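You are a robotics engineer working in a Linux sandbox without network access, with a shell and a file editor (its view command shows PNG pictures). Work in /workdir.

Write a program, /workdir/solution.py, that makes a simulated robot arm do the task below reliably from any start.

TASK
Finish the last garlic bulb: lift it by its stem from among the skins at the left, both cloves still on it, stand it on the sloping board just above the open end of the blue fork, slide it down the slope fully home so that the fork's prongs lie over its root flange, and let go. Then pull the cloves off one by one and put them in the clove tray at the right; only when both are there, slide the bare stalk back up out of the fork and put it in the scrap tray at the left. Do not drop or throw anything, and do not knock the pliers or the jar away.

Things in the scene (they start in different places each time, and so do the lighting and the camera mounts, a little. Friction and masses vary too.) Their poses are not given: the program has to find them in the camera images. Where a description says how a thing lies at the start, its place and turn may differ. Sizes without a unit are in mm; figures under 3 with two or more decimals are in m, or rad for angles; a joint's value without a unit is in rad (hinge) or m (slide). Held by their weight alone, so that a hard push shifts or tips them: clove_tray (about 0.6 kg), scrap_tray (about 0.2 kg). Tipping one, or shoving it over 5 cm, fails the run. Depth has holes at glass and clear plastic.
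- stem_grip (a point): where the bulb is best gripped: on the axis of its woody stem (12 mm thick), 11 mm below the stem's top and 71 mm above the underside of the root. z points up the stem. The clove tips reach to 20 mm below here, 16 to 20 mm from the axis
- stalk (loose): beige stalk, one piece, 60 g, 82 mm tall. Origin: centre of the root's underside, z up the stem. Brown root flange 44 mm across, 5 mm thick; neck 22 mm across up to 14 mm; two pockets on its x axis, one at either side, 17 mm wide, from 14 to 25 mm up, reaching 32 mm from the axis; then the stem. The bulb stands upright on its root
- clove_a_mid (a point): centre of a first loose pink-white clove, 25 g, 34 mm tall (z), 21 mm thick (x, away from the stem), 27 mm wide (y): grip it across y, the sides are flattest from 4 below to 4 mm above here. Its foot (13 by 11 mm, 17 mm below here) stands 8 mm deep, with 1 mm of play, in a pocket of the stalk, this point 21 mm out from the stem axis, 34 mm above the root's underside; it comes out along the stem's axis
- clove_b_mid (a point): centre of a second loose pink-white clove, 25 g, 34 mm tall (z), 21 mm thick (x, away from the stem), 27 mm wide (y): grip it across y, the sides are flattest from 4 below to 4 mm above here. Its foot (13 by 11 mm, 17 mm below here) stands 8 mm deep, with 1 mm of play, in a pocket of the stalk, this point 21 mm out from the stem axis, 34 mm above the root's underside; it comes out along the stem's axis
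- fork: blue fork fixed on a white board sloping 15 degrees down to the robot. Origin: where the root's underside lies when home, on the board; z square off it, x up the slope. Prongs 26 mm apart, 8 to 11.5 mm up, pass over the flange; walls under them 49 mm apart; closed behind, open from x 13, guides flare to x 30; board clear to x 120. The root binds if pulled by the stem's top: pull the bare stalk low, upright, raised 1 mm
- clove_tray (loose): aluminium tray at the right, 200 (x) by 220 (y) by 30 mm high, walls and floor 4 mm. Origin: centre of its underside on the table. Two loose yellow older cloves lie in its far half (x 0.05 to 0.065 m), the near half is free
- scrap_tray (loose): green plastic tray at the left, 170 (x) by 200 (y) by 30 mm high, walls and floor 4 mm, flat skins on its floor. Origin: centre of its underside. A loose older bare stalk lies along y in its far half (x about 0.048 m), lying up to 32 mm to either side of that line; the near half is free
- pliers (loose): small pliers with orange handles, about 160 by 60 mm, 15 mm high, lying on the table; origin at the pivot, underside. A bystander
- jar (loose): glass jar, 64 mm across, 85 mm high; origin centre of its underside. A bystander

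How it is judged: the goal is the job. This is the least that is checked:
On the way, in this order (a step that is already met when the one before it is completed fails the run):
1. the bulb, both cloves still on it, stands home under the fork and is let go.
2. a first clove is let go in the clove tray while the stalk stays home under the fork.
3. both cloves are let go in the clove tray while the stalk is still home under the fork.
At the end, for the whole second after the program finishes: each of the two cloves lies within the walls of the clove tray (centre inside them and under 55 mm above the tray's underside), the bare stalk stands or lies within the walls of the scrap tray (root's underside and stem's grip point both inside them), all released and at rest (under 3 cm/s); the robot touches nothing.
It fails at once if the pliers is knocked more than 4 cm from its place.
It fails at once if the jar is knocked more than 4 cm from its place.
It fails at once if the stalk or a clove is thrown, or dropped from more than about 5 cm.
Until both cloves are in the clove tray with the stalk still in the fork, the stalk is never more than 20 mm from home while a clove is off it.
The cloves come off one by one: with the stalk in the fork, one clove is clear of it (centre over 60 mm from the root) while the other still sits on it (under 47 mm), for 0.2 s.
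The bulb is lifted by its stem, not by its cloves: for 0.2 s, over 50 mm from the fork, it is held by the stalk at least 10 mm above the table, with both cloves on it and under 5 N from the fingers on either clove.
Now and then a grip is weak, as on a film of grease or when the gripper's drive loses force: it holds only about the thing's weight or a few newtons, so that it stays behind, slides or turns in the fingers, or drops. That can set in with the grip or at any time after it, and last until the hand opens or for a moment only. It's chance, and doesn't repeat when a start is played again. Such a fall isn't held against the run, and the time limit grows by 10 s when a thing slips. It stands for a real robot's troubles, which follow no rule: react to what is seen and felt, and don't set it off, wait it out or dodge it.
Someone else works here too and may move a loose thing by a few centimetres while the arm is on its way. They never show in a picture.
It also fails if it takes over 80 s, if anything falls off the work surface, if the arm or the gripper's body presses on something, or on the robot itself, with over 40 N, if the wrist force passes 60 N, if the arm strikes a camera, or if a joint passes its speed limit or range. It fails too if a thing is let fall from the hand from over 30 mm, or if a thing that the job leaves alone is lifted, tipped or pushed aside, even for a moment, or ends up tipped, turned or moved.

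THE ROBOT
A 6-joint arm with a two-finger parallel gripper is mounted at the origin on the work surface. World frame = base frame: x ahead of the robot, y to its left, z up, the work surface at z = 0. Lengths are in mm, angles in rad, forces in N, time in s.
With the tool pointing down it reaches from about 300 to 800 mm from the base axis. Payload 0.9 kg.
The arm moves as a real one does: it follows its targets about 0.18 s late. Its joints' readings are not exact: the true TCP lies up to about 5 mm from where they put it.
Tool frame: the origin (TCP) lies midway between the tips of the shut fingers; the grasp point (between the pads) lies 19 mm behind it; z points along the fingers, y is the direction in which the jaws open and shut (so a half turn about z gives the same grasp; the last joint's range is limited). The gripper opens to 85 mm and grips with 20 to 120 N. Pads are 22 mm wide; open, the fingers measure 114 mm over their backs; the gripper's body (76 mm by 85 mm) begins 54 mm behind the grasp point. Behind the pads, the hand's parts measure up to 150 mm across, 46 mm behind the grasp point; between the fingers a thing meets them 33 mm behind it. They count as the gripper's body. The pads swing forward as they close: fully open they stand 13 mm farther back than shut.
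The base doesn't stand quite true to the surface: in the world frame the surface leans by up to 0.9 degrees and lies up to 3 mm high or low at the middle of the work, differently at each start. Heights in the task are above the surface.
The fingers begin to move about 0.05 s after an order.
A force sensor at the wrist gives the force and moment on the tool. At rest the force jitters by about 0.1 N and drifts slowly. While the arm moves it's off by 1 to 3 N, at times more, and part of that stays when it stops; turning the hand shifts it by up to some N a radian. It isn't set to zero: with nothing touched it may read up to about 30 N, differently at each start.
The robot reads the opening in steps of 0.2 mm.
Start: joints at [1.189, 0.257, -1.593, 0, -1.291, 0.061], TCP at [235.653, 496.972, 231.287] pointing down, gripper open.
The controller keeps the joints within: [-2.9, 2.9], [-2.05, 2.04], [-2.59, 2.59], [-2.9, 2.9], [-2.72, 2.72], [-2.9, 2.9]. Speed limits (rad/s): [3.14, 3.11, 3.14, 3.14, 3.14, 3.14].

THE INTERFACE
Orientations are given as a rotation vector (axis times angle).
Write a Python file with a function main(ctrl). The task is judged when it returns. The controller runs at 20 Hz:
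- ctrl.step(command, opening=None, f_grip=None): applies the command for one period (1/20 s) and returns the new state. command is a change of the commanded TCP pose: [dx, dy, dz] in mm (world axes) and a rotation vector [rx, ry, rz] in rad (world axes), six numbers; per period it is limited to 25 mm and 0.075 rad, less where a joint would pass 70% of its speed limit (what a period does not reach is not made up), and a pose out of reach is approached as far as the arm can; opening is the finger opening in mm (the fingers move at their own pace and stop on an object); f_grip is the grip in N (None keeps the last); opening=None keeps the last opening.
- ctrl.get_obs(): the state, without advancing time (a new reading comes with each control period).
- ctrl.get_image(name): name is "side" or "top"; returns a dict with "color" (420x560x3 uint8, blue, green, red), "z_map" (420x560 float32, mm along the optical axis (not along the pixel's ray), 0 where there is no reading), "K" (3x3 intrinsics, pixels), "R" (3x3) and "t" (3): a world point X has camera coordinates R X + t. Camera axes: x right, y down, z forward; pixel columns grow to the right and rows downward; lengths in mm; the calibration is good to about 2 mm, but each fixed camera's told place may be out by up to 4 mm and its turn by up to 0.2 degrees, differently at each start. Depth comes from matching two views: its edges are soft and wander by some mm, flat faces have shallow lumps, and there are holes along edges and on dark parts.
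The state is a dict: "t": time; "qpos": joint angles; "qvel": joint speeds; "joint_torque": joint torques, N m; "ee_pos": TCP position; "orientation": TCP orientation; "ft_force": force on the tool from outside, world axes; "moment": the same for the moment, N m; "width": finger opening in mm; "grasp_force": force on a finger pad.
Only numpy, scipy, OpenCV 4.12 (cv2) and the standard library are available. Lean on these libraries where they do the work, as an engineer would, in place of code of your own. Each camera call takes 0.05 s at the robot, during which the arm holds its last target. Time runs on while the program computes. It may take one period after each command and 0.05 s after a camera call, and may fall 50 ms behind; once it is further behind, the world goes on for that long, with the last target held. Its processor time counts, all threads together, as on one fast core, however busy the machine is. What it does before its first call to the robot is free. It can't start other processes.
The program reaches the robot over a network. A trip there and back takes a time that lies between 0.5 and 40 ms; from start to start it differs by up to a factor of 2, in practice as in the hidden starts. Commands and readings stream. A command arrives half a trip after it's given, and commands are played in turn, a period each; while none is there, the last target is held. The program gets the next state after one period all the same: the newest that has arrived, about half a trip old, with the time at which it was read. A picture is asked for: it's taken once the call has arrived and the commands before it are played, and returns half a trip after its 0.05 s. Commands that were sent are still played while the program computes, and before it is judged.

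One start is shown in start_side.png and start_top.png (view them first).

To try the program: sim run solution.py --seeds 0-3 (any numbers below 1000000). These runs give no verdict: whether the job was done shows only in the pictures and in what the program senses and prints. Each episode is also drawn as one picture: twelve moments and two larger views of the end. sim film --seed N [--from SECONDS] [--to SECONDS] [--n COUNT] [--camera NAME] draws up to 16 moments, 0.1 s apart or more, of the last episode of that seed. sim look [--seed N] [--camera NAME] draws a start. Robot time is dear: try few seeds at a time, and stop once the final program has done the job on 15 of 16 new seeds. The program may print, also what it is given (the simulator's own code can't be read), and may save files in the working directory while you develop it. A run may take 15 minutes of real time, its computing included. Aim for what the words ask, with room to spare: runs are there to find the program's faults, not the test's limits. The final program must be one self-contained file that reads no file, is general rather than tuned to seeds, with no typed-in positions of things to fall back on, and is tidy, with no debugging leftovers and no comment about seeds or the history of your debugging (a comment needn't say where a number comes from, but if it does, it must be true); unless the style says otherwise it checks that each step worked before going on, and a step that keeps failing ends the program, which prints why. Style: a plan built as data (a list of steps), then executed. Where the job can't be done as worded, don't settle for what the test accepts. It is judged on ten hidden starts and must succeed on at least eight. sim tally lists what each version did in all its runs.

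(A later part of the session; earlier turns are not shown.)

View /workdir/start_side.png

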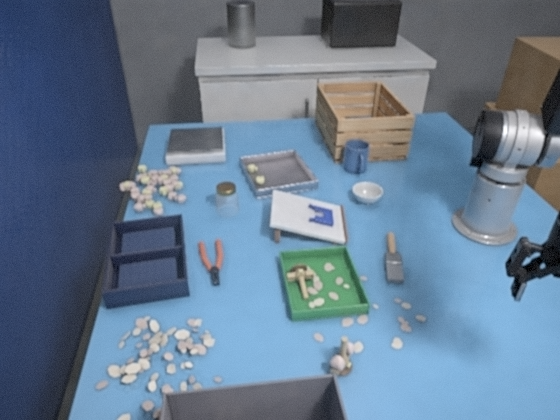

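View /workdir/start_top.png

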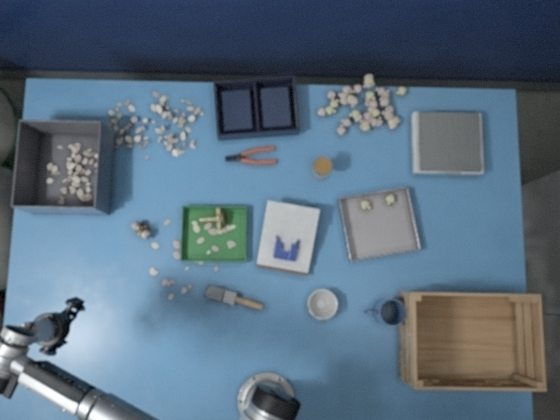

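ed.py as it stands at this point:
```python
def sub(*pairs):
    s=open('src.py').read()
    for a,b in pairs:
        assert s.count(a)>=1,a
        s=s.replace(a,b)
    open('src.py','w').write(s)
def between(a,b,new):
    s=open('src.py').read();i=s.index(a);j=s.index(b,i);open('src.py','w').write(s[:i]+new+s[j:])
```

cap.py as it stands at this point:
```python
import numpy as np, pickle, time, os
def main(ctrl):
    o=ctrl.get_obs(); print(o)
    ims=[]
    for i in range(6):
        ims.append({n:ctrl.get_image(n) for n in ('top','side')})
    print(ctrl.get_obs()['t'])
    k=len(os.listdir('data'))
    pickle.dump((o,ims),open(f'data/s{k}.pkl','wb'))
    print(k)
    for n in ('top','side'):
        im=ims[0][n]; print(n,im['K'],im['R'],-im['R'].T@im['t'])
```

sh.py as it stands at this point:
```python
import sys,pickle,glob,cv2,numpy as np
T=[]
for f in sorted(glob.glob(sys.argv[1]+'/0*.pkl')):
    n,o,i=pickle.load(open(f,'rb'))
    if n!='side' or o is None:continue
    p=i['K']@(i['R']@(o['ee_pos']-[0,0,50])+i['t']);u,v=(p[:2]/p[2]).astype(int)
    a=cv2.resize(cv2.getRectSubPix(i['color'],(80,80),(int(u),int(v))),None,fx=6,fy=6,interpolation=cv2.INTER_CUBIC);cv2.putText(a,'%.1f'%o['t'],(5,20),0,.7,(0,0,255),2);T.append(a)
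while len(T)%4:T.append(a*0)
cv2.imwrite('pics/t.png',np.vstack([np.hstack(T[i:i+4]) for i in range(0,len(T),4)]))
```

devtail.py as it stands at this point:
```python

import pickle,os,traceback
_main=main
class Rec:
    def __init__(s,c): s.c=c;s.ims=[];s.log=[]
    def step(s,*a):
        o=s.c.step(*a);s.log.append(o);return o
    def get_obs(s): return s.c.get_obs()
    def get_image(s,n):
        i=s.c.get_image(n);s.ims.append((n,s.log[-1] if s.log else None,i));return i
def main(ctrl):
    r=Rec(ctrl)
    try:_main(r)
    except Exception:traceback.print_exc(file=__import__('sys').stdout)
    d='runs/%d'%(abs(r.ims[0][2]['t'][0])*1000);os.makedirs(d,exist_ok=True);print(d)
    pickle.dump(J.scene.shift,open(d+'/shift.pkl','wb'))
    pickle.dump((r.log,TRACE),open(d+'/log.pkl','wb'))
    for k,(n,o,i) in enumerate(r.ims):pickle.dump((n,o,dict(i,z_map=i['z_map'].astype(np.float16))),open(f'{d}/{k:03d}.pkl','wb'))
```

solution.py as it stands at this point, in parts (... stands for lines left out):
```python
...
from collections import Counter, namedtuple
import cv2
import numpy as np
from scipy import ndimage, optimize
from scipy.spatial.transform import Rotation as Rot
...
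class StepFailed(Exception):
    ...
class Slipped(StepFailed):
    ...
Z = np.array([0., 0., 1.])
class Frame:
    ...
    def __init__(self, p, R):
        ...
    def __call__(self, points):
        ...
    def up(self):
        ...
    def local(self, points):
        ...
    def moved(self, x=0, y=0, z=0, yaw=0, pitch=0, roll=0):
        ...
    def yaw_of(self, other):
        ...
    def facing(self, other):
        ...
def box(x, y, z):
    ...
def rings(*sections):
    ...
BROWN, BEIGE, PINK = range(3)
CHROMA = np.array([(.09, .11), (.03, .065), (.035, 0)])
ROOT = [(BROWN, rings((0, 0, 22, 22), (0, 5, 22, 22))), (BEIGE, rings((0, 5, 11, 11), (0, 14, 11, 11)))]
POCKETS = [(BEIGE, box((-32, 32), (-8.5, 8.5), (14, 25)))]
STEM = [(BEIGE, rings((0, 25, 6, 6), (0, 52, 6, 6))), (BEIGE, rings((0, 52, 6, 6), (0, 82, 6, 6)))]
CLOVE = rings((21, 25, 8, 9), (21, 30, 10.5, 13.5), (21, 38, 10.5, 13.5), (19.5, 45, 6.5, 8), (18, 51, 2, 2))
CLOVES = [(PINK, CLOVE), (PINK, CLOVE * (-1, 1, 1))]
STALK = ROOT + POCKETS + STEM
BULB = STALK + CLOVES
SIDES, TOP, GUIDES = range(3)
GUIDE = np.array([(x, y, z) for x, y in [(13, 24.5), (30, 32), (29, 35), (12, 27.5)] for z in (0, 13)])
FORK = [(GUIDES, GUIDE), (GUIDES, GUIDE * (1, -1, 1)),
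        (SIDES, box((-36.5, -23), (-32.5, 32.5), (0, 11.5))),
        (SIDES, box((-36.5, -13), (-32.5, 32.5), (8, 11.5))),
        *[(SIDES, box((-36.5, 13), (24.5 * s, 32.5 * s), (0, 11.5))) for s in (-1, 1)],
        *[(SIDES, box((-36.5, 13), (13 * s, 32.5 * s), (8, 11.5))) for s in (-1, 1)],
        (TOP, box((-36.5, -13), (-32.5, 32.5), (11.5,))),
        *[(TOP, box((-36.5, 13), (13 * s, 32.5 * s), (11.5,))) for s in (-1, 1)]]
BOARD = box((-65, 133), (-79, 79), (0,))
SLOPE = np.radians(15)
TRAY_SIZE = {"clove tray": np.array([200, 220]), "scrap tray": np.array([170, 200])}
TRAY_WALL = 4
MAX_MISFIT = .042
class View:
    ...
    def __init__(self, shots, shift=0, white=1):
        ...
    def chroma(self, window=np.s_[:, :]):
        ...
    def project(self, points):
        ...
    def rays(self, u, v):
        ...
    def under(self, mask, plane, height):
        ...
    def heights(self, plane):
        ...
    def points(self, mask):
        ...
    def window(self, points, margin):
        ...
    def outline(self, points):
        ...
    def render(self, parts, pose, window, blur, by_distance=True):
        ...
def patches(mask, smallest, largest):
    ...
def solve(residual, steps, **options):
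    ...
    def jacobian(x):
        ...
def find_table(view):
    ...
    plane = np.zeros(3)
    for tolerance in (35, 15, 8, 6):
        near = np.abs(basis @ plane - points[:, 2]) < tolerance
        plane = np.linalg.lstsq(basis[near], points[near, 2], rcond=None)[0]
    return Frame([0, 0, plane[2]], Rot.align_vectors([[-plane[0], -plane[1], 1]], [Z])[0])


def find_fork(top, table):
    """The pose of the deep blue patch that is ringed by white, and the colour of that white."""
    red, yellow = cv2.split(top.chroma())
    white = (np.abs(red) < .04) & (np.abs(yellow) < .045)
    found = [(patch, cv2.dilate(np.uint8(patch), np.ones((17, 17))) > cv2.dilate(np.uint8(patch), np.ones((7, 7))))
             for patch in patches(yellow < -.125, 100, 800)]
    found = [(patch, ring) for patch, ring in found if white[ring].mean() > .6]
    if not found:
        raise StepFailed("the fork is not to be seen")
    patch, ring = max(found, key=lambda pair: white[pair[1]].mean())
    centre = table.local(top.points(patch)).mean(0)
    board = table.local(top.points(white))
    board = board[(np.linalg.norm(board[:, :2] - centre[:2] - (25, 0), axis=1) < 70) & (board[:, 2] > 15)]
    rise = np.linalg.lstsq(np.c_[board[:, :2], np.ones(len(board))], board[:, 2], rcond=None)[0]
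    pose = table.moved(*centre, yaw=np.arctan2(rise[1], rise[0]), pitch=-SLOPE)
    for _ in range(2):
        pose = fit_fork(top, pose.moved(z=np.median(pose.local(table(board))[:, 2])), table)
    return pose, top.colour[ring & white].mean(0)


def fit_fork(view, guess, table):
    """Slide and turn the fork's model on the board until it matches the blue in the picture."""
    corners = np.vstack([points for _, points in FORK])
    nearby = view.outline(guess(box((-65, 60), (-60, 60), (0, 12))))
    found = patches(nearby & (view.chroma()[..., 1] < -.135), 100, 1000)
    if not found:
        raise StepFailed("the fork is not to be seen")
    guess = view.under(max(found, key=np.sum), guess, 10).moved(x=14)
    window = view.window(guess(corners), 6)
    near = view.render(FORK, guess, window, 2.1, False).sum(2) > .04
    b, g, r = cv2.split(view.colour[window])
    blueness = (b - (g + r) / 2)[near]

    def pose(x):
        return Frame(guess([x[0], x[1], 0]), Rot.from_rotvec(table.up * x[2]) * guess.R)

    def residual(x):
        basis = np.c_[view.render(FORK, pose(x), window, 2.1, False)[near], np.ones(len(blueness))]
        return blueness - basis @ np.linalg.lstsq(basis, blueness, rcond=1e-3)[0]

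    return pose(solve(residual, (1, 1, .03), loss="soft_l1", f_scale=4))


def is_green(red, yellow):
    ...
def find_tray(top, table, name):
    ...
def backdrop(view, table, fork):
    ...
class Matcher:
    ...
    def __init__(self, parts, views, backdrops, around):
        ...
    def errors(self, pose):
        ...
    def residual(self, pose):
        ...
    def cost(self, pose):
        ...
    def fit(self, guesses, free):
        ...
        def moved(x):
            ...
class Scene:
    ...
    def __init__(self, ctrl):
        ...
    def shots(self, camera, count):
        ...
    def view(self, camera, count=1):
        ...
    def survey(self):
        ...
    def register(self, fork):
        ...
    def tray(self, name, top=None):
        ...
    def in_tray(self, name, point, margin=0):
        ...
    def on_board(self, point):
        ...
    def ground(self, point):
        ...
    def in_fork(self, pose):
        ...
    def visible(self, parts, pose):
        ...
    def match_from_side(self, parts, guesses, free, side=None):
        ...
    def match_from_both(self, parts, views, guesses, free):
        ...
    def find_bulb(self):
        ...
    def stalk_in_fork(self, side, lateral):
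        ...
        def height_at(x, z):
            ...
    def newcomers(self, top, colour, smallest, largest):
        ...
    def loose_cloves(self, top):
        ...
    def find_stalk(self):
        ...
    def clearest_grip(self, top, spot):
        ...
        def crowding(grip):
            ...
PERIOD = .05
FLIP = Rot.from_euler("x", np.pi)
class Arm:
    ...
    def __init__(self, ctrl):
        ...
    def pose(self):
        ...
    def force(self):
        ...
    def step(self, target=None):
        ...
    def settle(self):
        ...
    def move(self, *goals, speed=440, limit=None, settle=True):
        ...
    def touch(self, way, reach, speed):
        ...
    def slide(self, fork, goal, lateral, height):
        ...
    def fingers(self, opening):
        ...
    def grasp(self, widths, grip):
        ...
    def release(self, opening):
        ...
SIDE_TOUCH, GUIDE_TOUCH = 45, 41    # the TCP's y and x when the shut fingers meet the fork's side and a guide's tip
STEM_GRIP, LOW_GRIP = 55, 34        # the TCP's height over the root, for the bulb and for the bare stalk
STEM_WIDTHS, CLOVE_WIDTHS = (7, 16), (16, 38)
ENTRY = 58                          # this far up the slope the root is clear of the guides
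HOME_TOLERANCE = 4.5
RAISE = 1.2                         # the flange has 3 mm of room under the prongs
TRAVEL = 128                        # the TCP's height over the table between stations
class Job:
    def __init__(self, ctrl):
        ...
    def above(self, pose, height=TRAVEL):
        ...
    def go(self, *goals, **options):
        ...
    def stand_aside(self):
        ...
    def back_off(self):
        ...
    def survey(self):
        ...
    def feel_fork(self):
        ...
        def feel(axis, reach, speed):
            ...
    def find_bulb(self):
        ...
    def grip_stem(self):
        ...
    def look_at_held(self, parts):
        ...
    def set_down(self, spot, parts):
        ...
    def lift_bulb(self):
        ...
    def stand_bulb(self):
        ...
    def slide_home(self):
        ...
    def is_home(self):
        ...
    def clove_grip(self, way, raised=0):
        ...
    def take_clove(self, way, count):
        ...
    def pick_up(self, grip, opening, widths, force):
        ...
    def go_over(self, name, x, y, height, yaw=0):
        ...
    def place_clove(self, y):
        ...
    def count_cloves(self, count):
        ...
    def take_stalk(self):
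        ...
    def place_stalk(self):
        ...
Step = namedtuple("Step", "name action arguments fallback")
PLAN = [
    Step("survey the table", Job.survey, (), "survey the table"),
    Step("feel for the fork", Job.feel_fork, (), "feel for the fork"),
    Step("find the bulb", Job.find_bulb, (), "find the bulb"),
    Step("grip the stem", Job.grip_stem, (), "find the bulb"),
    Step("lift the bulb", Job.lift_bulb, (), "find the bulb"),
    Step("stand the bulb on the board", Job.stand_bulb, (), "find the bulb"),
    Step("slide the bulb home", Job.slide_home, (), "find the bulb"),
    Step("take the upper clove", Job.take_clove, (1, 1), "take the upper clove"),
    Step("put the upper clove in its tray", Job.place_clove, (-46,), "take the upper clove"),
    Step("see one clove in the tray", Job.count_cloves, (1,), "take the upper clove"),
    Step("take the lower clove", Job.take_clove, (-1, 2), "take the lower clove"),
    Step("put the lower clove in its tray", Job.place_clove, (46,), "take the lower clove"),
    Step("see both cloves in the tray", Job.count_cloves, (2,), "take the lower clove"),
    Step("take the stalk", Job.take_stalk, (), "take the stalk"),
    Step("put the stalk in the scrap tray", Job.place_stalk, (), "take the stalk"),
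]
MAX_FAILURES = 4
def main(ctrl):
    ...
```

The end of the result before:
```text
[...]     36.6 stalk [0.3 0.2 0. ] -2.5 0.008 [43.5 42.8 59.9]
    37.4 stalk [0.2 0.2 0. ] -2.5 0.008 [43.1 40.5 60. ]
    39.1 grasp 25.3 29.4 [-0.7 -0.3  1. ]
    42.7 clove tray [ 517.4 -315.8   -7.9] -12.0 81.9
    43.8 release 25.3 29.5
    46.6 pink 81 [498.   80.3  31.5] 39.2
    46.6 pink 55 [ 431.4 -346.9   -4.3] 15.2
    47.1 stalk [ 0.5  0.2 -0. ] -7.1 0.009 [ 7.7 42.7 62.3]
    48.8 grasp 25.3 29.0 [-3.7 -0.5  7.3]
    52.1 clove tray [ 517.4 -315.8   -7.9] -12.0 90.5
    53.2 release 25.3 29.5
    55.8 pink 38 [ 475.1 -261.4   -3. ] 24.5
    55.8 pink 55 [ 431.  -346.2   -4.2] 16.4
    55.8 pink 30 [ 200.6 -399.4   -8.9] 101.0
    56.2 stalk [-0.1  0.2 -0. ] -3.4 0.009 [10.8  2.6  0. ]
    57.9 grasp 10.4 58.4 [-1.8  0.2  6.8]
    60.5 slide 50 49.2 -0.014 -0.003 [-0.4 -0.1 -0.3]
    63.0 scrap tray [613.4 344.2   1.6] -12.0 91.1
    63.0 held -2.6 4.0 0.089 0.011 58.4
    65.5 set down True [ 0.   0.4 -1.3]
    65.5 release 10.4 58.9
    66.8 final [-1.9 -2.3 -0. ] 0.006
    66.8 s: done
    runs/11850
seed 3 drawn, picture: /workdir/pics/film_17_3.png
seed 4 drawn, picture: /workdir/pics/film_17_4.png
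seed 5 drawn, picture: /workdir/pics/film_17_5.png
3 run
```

```bash
cd /workdir; sed -i 's/= 40.5, -2 /= 39.8, -2 /' src.py; cat > t5.py <<'E'
exec(open('rp.py').read())
c=Fake('runs/11861');top=View([l[2] for l in c.L[:3]])
red,yellow=cv2.split(top.chroma())
cv2.imwrite('pics/t.png',cv2.resize(np.hstack([top.colour.astype(np.uint8),cv2.applyColorMap(np.uint8(np.clip(yellow*600+170,0,255)),cv2.COLORMAP_TURBO)]),None,fx=1.6,fy=1.6))
white = (np.abs(red) < .04) & (np.abs(yellow) < .045)
for p in patches(yellow<-.125,30,3000):
    ring=cv2.dilate(np.uint8(p), np.ones((17, 17))) > cv2.dilate(np.uint8(p), np.ones((7, 7)))
    print(p.sum(),ndimage.center_of_mass(p),white[ring].mean(),np.median(red[ring]),np.median(yellow[ring]),yellow[p].min())
E
python3 t5.py
```

View /workdir/pics/t.png

```text
41 (np.float64(86.95121951219512), np.float64(277.8536585365854)) 0.18823529411764706 -0.02494343 -0.080350734 -0.24324325
44 (np.float64(89.95454545454545), np.float64(240.4318181818182)) 0.1326923076923077 -0.028537495 -0.08255338 -0.20108695
39 (np.float64(128.89743589743588), np.float64(281.3076923076923)) 0.0 -0.041782714 -0.07602817 -0.29245284
46 (np.float64(131.8913043478261), np.float64(244.19565217391303)) 0.0 -0.04511278 -0.07876084 -0.2551724
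41 (np.float64(312.1707317073171), np.float64(402.7317073170732)) 0.3146341463414634 -0.058157064 -0.064241394 -0.17226891
```

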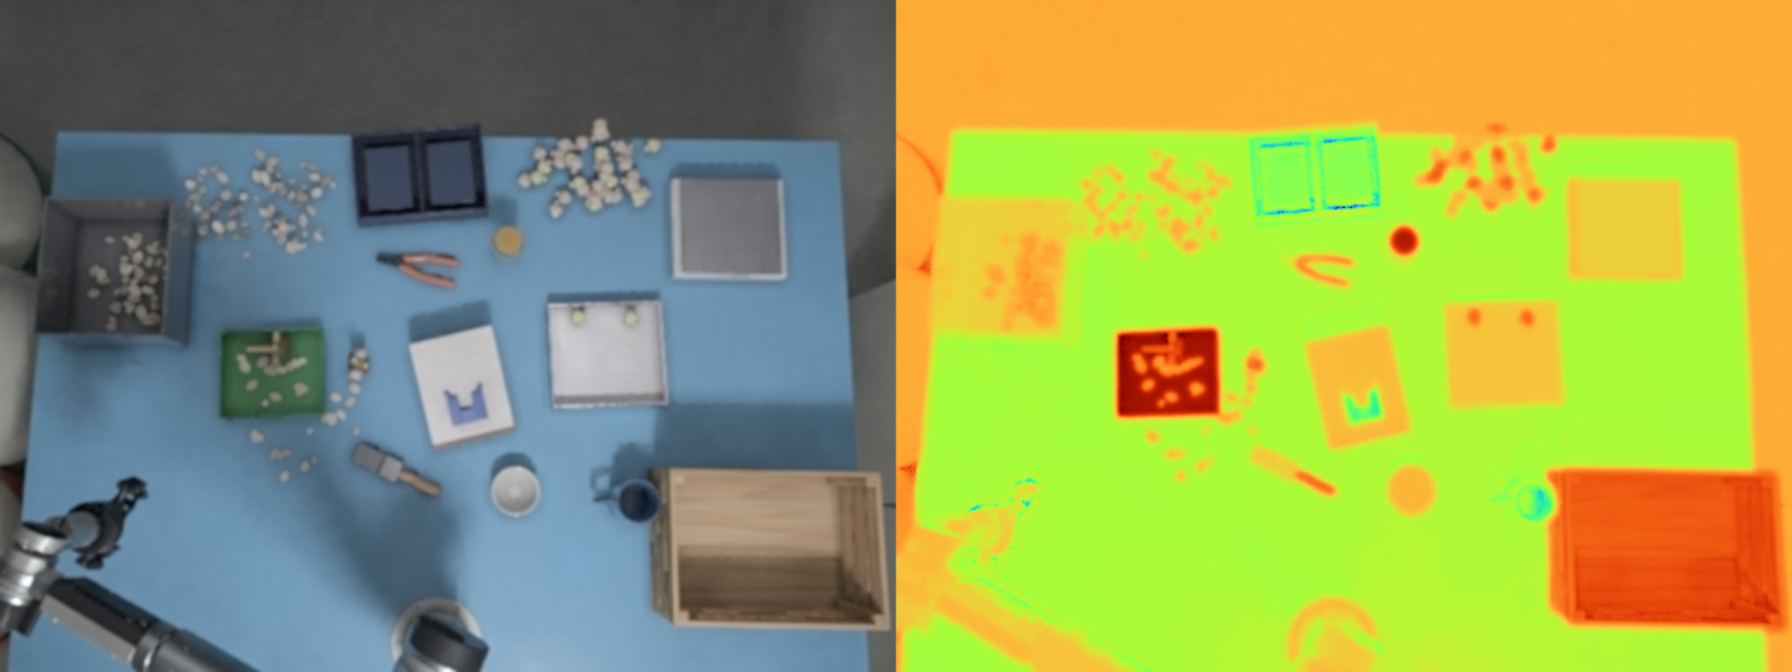

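```bash
cd /workdir; python3 - <<'E'
from ed import *
sub(("def find_fork(top",'''def is_deep_blue(red, yellow):
    """Unlike the table's blue, the fork's lacks green; that holds also where glare pales it."""
    return (.9 * red - yellow > .045) & (yellow < -.05)


def find_fork(top'''),
("patches(yellow < -.125, 100, 800)","patches(is_deep_blue(red, yellow), 100, 900)"),
("(view.chroma()[..., 1] < -.135), 100, 1000)","is_deep_blue(*cv2.split(view.chroma())), 100, 1200)"))
E
cat > cap.py <<'E'
import pickle,os
def main(ctrl):
    L=[(n,None,ctrl.get_image(n)) for n in['top']*3+['side']*2]
    d='starts/%d'%(abs(L[0][2]['t'][0])*1000);os.makedirs(d,exist_ok=True);print(d)
    for k,l in enumerate(L):pickle.dump(l,open(f'{d}/{k:03d}.pkl','wb'))
E
sim run cap.py --seeds 4-23 | grep starts | xargs echo | tee order.txt
cat > t6.py <<'E'
exec(open('rp.py').read())
T=[]
for k,d in enumerate(open('order.txt').read().split()):
    print('--',k+4,d)
    try:
        c=Fake(d);S=Scene(c);S.survey();S.register(S.fork);c.L=c.L[1:];c.i=0;b=S.find_bulb()
    except StepFailed as e:print('FAIL',e);continue
    v=S.first_top;a=cv2.resize(v.colour.clip(0,255).astype(np.uint8),None,fx=2,fy=2)
    def dr(P):cv2.polylines(a,[cv2.convexHull(np.int32((v.project(P)+.5)*2))],True,(0,0,255))
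    for n,t in S.trays.items():x,y=TRAY_SIZE[n]/2;dr(t(box((-x,x),(-y,y),(30,))))
    dr(S.fork(BOARD));dr(b(POCKETS[0][1]))
    T.append(cv2.resize(a[320:640,190:930],None,fx=.66,fy=.66,interpolation=cv2.INTER_AREA))
while len(T)%4:T.append(T[0]*0)
cv2.imwrite('pics/t.png',np.vstack([np.hstack(T[i:i+4]) for i in range(0,len(T),4)]))
E
python3 t6.py | grep -v calib
```

View /workdir/pics/t.png

```text
starts/11861 starts/11850 starts/32855 starts/15018 starts/43107 starts/1941 starts/40184 starts/2388 starts/23492 starts/5998 starts/32829 starts/6039 starts/7117 starts/3606 starts/13026 starts/23961 starts/32736 starts/16187 starts/3484 starts/27291
-- 4 starts/11861
fork [446.6 -48.9  35.9] 14.3 36.0 [8.8 4.4 1.6] 12.6
clove tray [ 547.4 -318.9    1.8] 4.0 139.4
scrap tray [503.4 329.1  -0. ] 4.0 121.7
cand [517.9 163.3   2.6] [-3.6 -1.4  2.2] -6.9 0.036
-- 5 starts/11850
fork [507.6  83.8  32.9] 11.6 35.5 [3.5 2.4 3.8] 10.3
clove tray [ 520.9 -312.6   -6.1] -12.0 140.2
scrap tray [616.9 351.4   3.5] -12.0 121.9
cand [362.1 341.4   9.1] [-0.5  1.6  5.7] 5.6 0.018
-- 6 starts/32855
fork [552.6  13.5  35.5] 10.3 37.2 [4.9 7.6 4.6] 8.8
clove tray [ 569.1 -297.9    1.2] 0.0 135.0
scrap tray [617.1 358.1   0.3] -4.0 120.9
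cand [388.9 211.6   9.4] [4.5 2.5 6.9] -2.7 0.021
-- 7 starts/15018
fork [551.   34.4  35.6] 2.8 35.2 [4.2 4.3 3. ] 1.7
clove tray [ 625.5 -239.8   -0.1] 12.0 142.1
scrap tray [541.5 348.1   5.9] -8.0 122.1
cand [485.6 179.9   4.4] [-0.2  1.1  1. ] 141.2 0.024
-- 8 starts/43107
fork [541.7 -40.8  37. ] -3.2 36.3 [0.7 4.  5.8] -3.6
clove tray [ 523.7 -364.     4. ] 4.0 137.8
scrap tray [591.7 364.    3. ] -8.0 123.9
cand [404.7 262.7  10. ] [0.8 0.8 6.2] 32.8 0.03
-- 9 starts/1941
fork [634.5 -71.6  37.9] -15.1 33.4 [ -4.1  -1.9 -11.6] -15.7
clove tray [ 547.2 -322.8    0.4] 8.0 138.4
scrap tray [635.2 345.2  -3.8] 0.0 122.1
cand [516.8 205.1  -1.2] [-1.7  2.   0.8] 152.3 0.028
-- 10 starts/40184
fork [518.  -25.   37.9] 14.4 35.1 [-0.1  3.1 -3. ] 13.4
clove tray [ 495.9 -336.4   -0.9] 8.0 140.6
scrap tray [531.9 367.6   4.4] -8.0 122.7
cand [478.3 193.4   2.2] [-2.6 -1.  -1.3] 122.0 0.032
-- 11 starts/2388
fork [414.9   2.6  35.9] -15.9 37.0 [ 8.6  0.9 -5. ] -16.0
clove tray [ 584.7 -350.9    0.2] -12.0 140.7
scrap tray [620.7 357.1  -3.5] -4.0 120.1
cand [486.6 167.1  -2.5] [-1.4  0.   0.5] 149.0 0.045
FAIL no upright bulb with both its cloves is to be seen
-- 12 starts/23492
fork [497.2  30.   38.2] -1.5 35.2 [3.3 2.3 1.9] -1.8
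clove tray [ 585.3 -324.9    7.2] -8.0 133.8
scrap tray [601.3 275.1   4.2] 4.0 121.6
cand [375.9 322.5   1.9] [-0.9  1.2  0.6] 142.4 0.023
-- 13 starts/5998
fork [ 496.9 -115.    35.3] -3.2 34.6 [-4.6 -3.2  1.4] -3.4
clove tray [ 461.5 -347.5    0.2] 0.0 135.0
scrap tray [653.5 284.5   1.2] 0.0 116.0
cand [505.3 193.6   3. ] [-2.1 -1.9  1.3] 141.4 0.021
-- 14 starts/32829
fork [533.7 -42.2  32.8] -0.2 35.2 [7.8 2.4 4.7] -1.2
clove tray [ 527.1 -268.8    2.5] -4.0 137.9
scrap tray [611.1 251.2  -0.6] 8.0 120.1
cand [442.9 156.3   2.4] [0.8 1.9 3.6] 31.0 0.02
-- 15 starts/6039
fork [472.8 -14.2  35.1] 12.7 36.5 [-1.6 -1.5 -3.5] 12.7
clove tray [ 535.9 -386.7   -8.2] 8.0 94.5
scrap tray [555.9 345.2   1.5] 4.0 116.1
cand [377.4 380.7   1.3] [-1.  -2.8 -0.6] 125.4 0.025
-- 16 starts/7117
fork [562.3  38.7  37.5] -4.6 35.9 [7.4 3.5 3.2] -4.0
clove tray [ 483.3 -360.5    7.6] 8.0 133.2
scrap tray [607.3 359.5   1.4] -4.0 123.6
cand [542.4 212.1   4.6] [-0.7  1.3  1.9] -1.2 0.02
-- 17 starts/3606
fork [454.6  -1.4  27.6] -16.0 36.0 [10.3  0.8 11.9] -16.6
clove tray [ 519.4 -334.6   -5.5] -8.0 141.3
scrap tray [623.4 233.3   2.4] 12.0 120.7
cand [409.2 179.3   3.6] [5.5 7.7 2.6] -7.7 0.021
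-- 18 starts/13026
fork [529.2 -91.8  39.3] 6.3 36.7 [ 3.3  9.5 -0.7] 5.8
clove tray [ 537.1 -353.1    1.6] -4.0 139.4
scrap tray [561.1 294.9   4.7] -12.0 127.3
cand [442.3 116.6   5. ] [-2.3 -0.4  2.5] 53.1 0.025
-- 19 starts/23961
fork [422.    2.3  32.9] 4.6 36.5 [ 0.8 -9.4 -0.7] 2.9
clove tray [ 532.8 -294.7   -5.7] 8.0 136.7
scrap tray [608.8 233.3  -0.3] -8.0 123.1
cand [462.1 396.1  -2.3] [ 0.4 -0.3 -2.3] 129.0 0.027
-- 20 starts/32736
fork [468.5   9.9  36.9] 10.5 35.4 [ 5.3 -0.8 -2.1] 10.5
clove tray [ 618.8 -249.8    5.6] -8.0 138.6
scrap tray [618.9 330.1  -1.7] -4.0 123.4
cand [512.2 182.8  -3.4] [-2.1 -0.9 -2.7] -11.1 0.033
-- 21 starts/16187
fork [432.6  49.6  41.1] 3.0 36.6 [-8.5 -6.9 -5.4] 1.8
clove tray [ 524.7 -265.7    0.6] -4.0 137.3
scrap tray [580.7 350.3  -1.8] 4.0 116.1
cand [467.7 189.3   0.9] [-0.5 -1.6  1. ] 126.9 0.019
-- 22 starts/3484
fork [441.4  11.1  38. ] 10.3 36.0 [ 2.   3.6 -0.4] 9.8
clove tray [ 536.7 -276.     2.4] 8.0 137.8
scrap tray [616.7 243.9   0.4] 0.0 122.1
cand [454.4 198.3   1.1] [-3.   0.5 -0.3] 9.8 0.029
-- 23 starts/27291
fork [ 458.7 -118.6   33.1] -4.0 36.9 [4.4 6.6 8.5] -4.5
clove tray [ 493.2 -386.7    3.3] 4.0 133.4
scrap tray [561.2 229.3  -1.6] 12.0 120.7
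cand [352.7 343.8   5.3] [0.6 0.3 8.7] 159.4 0.023
```

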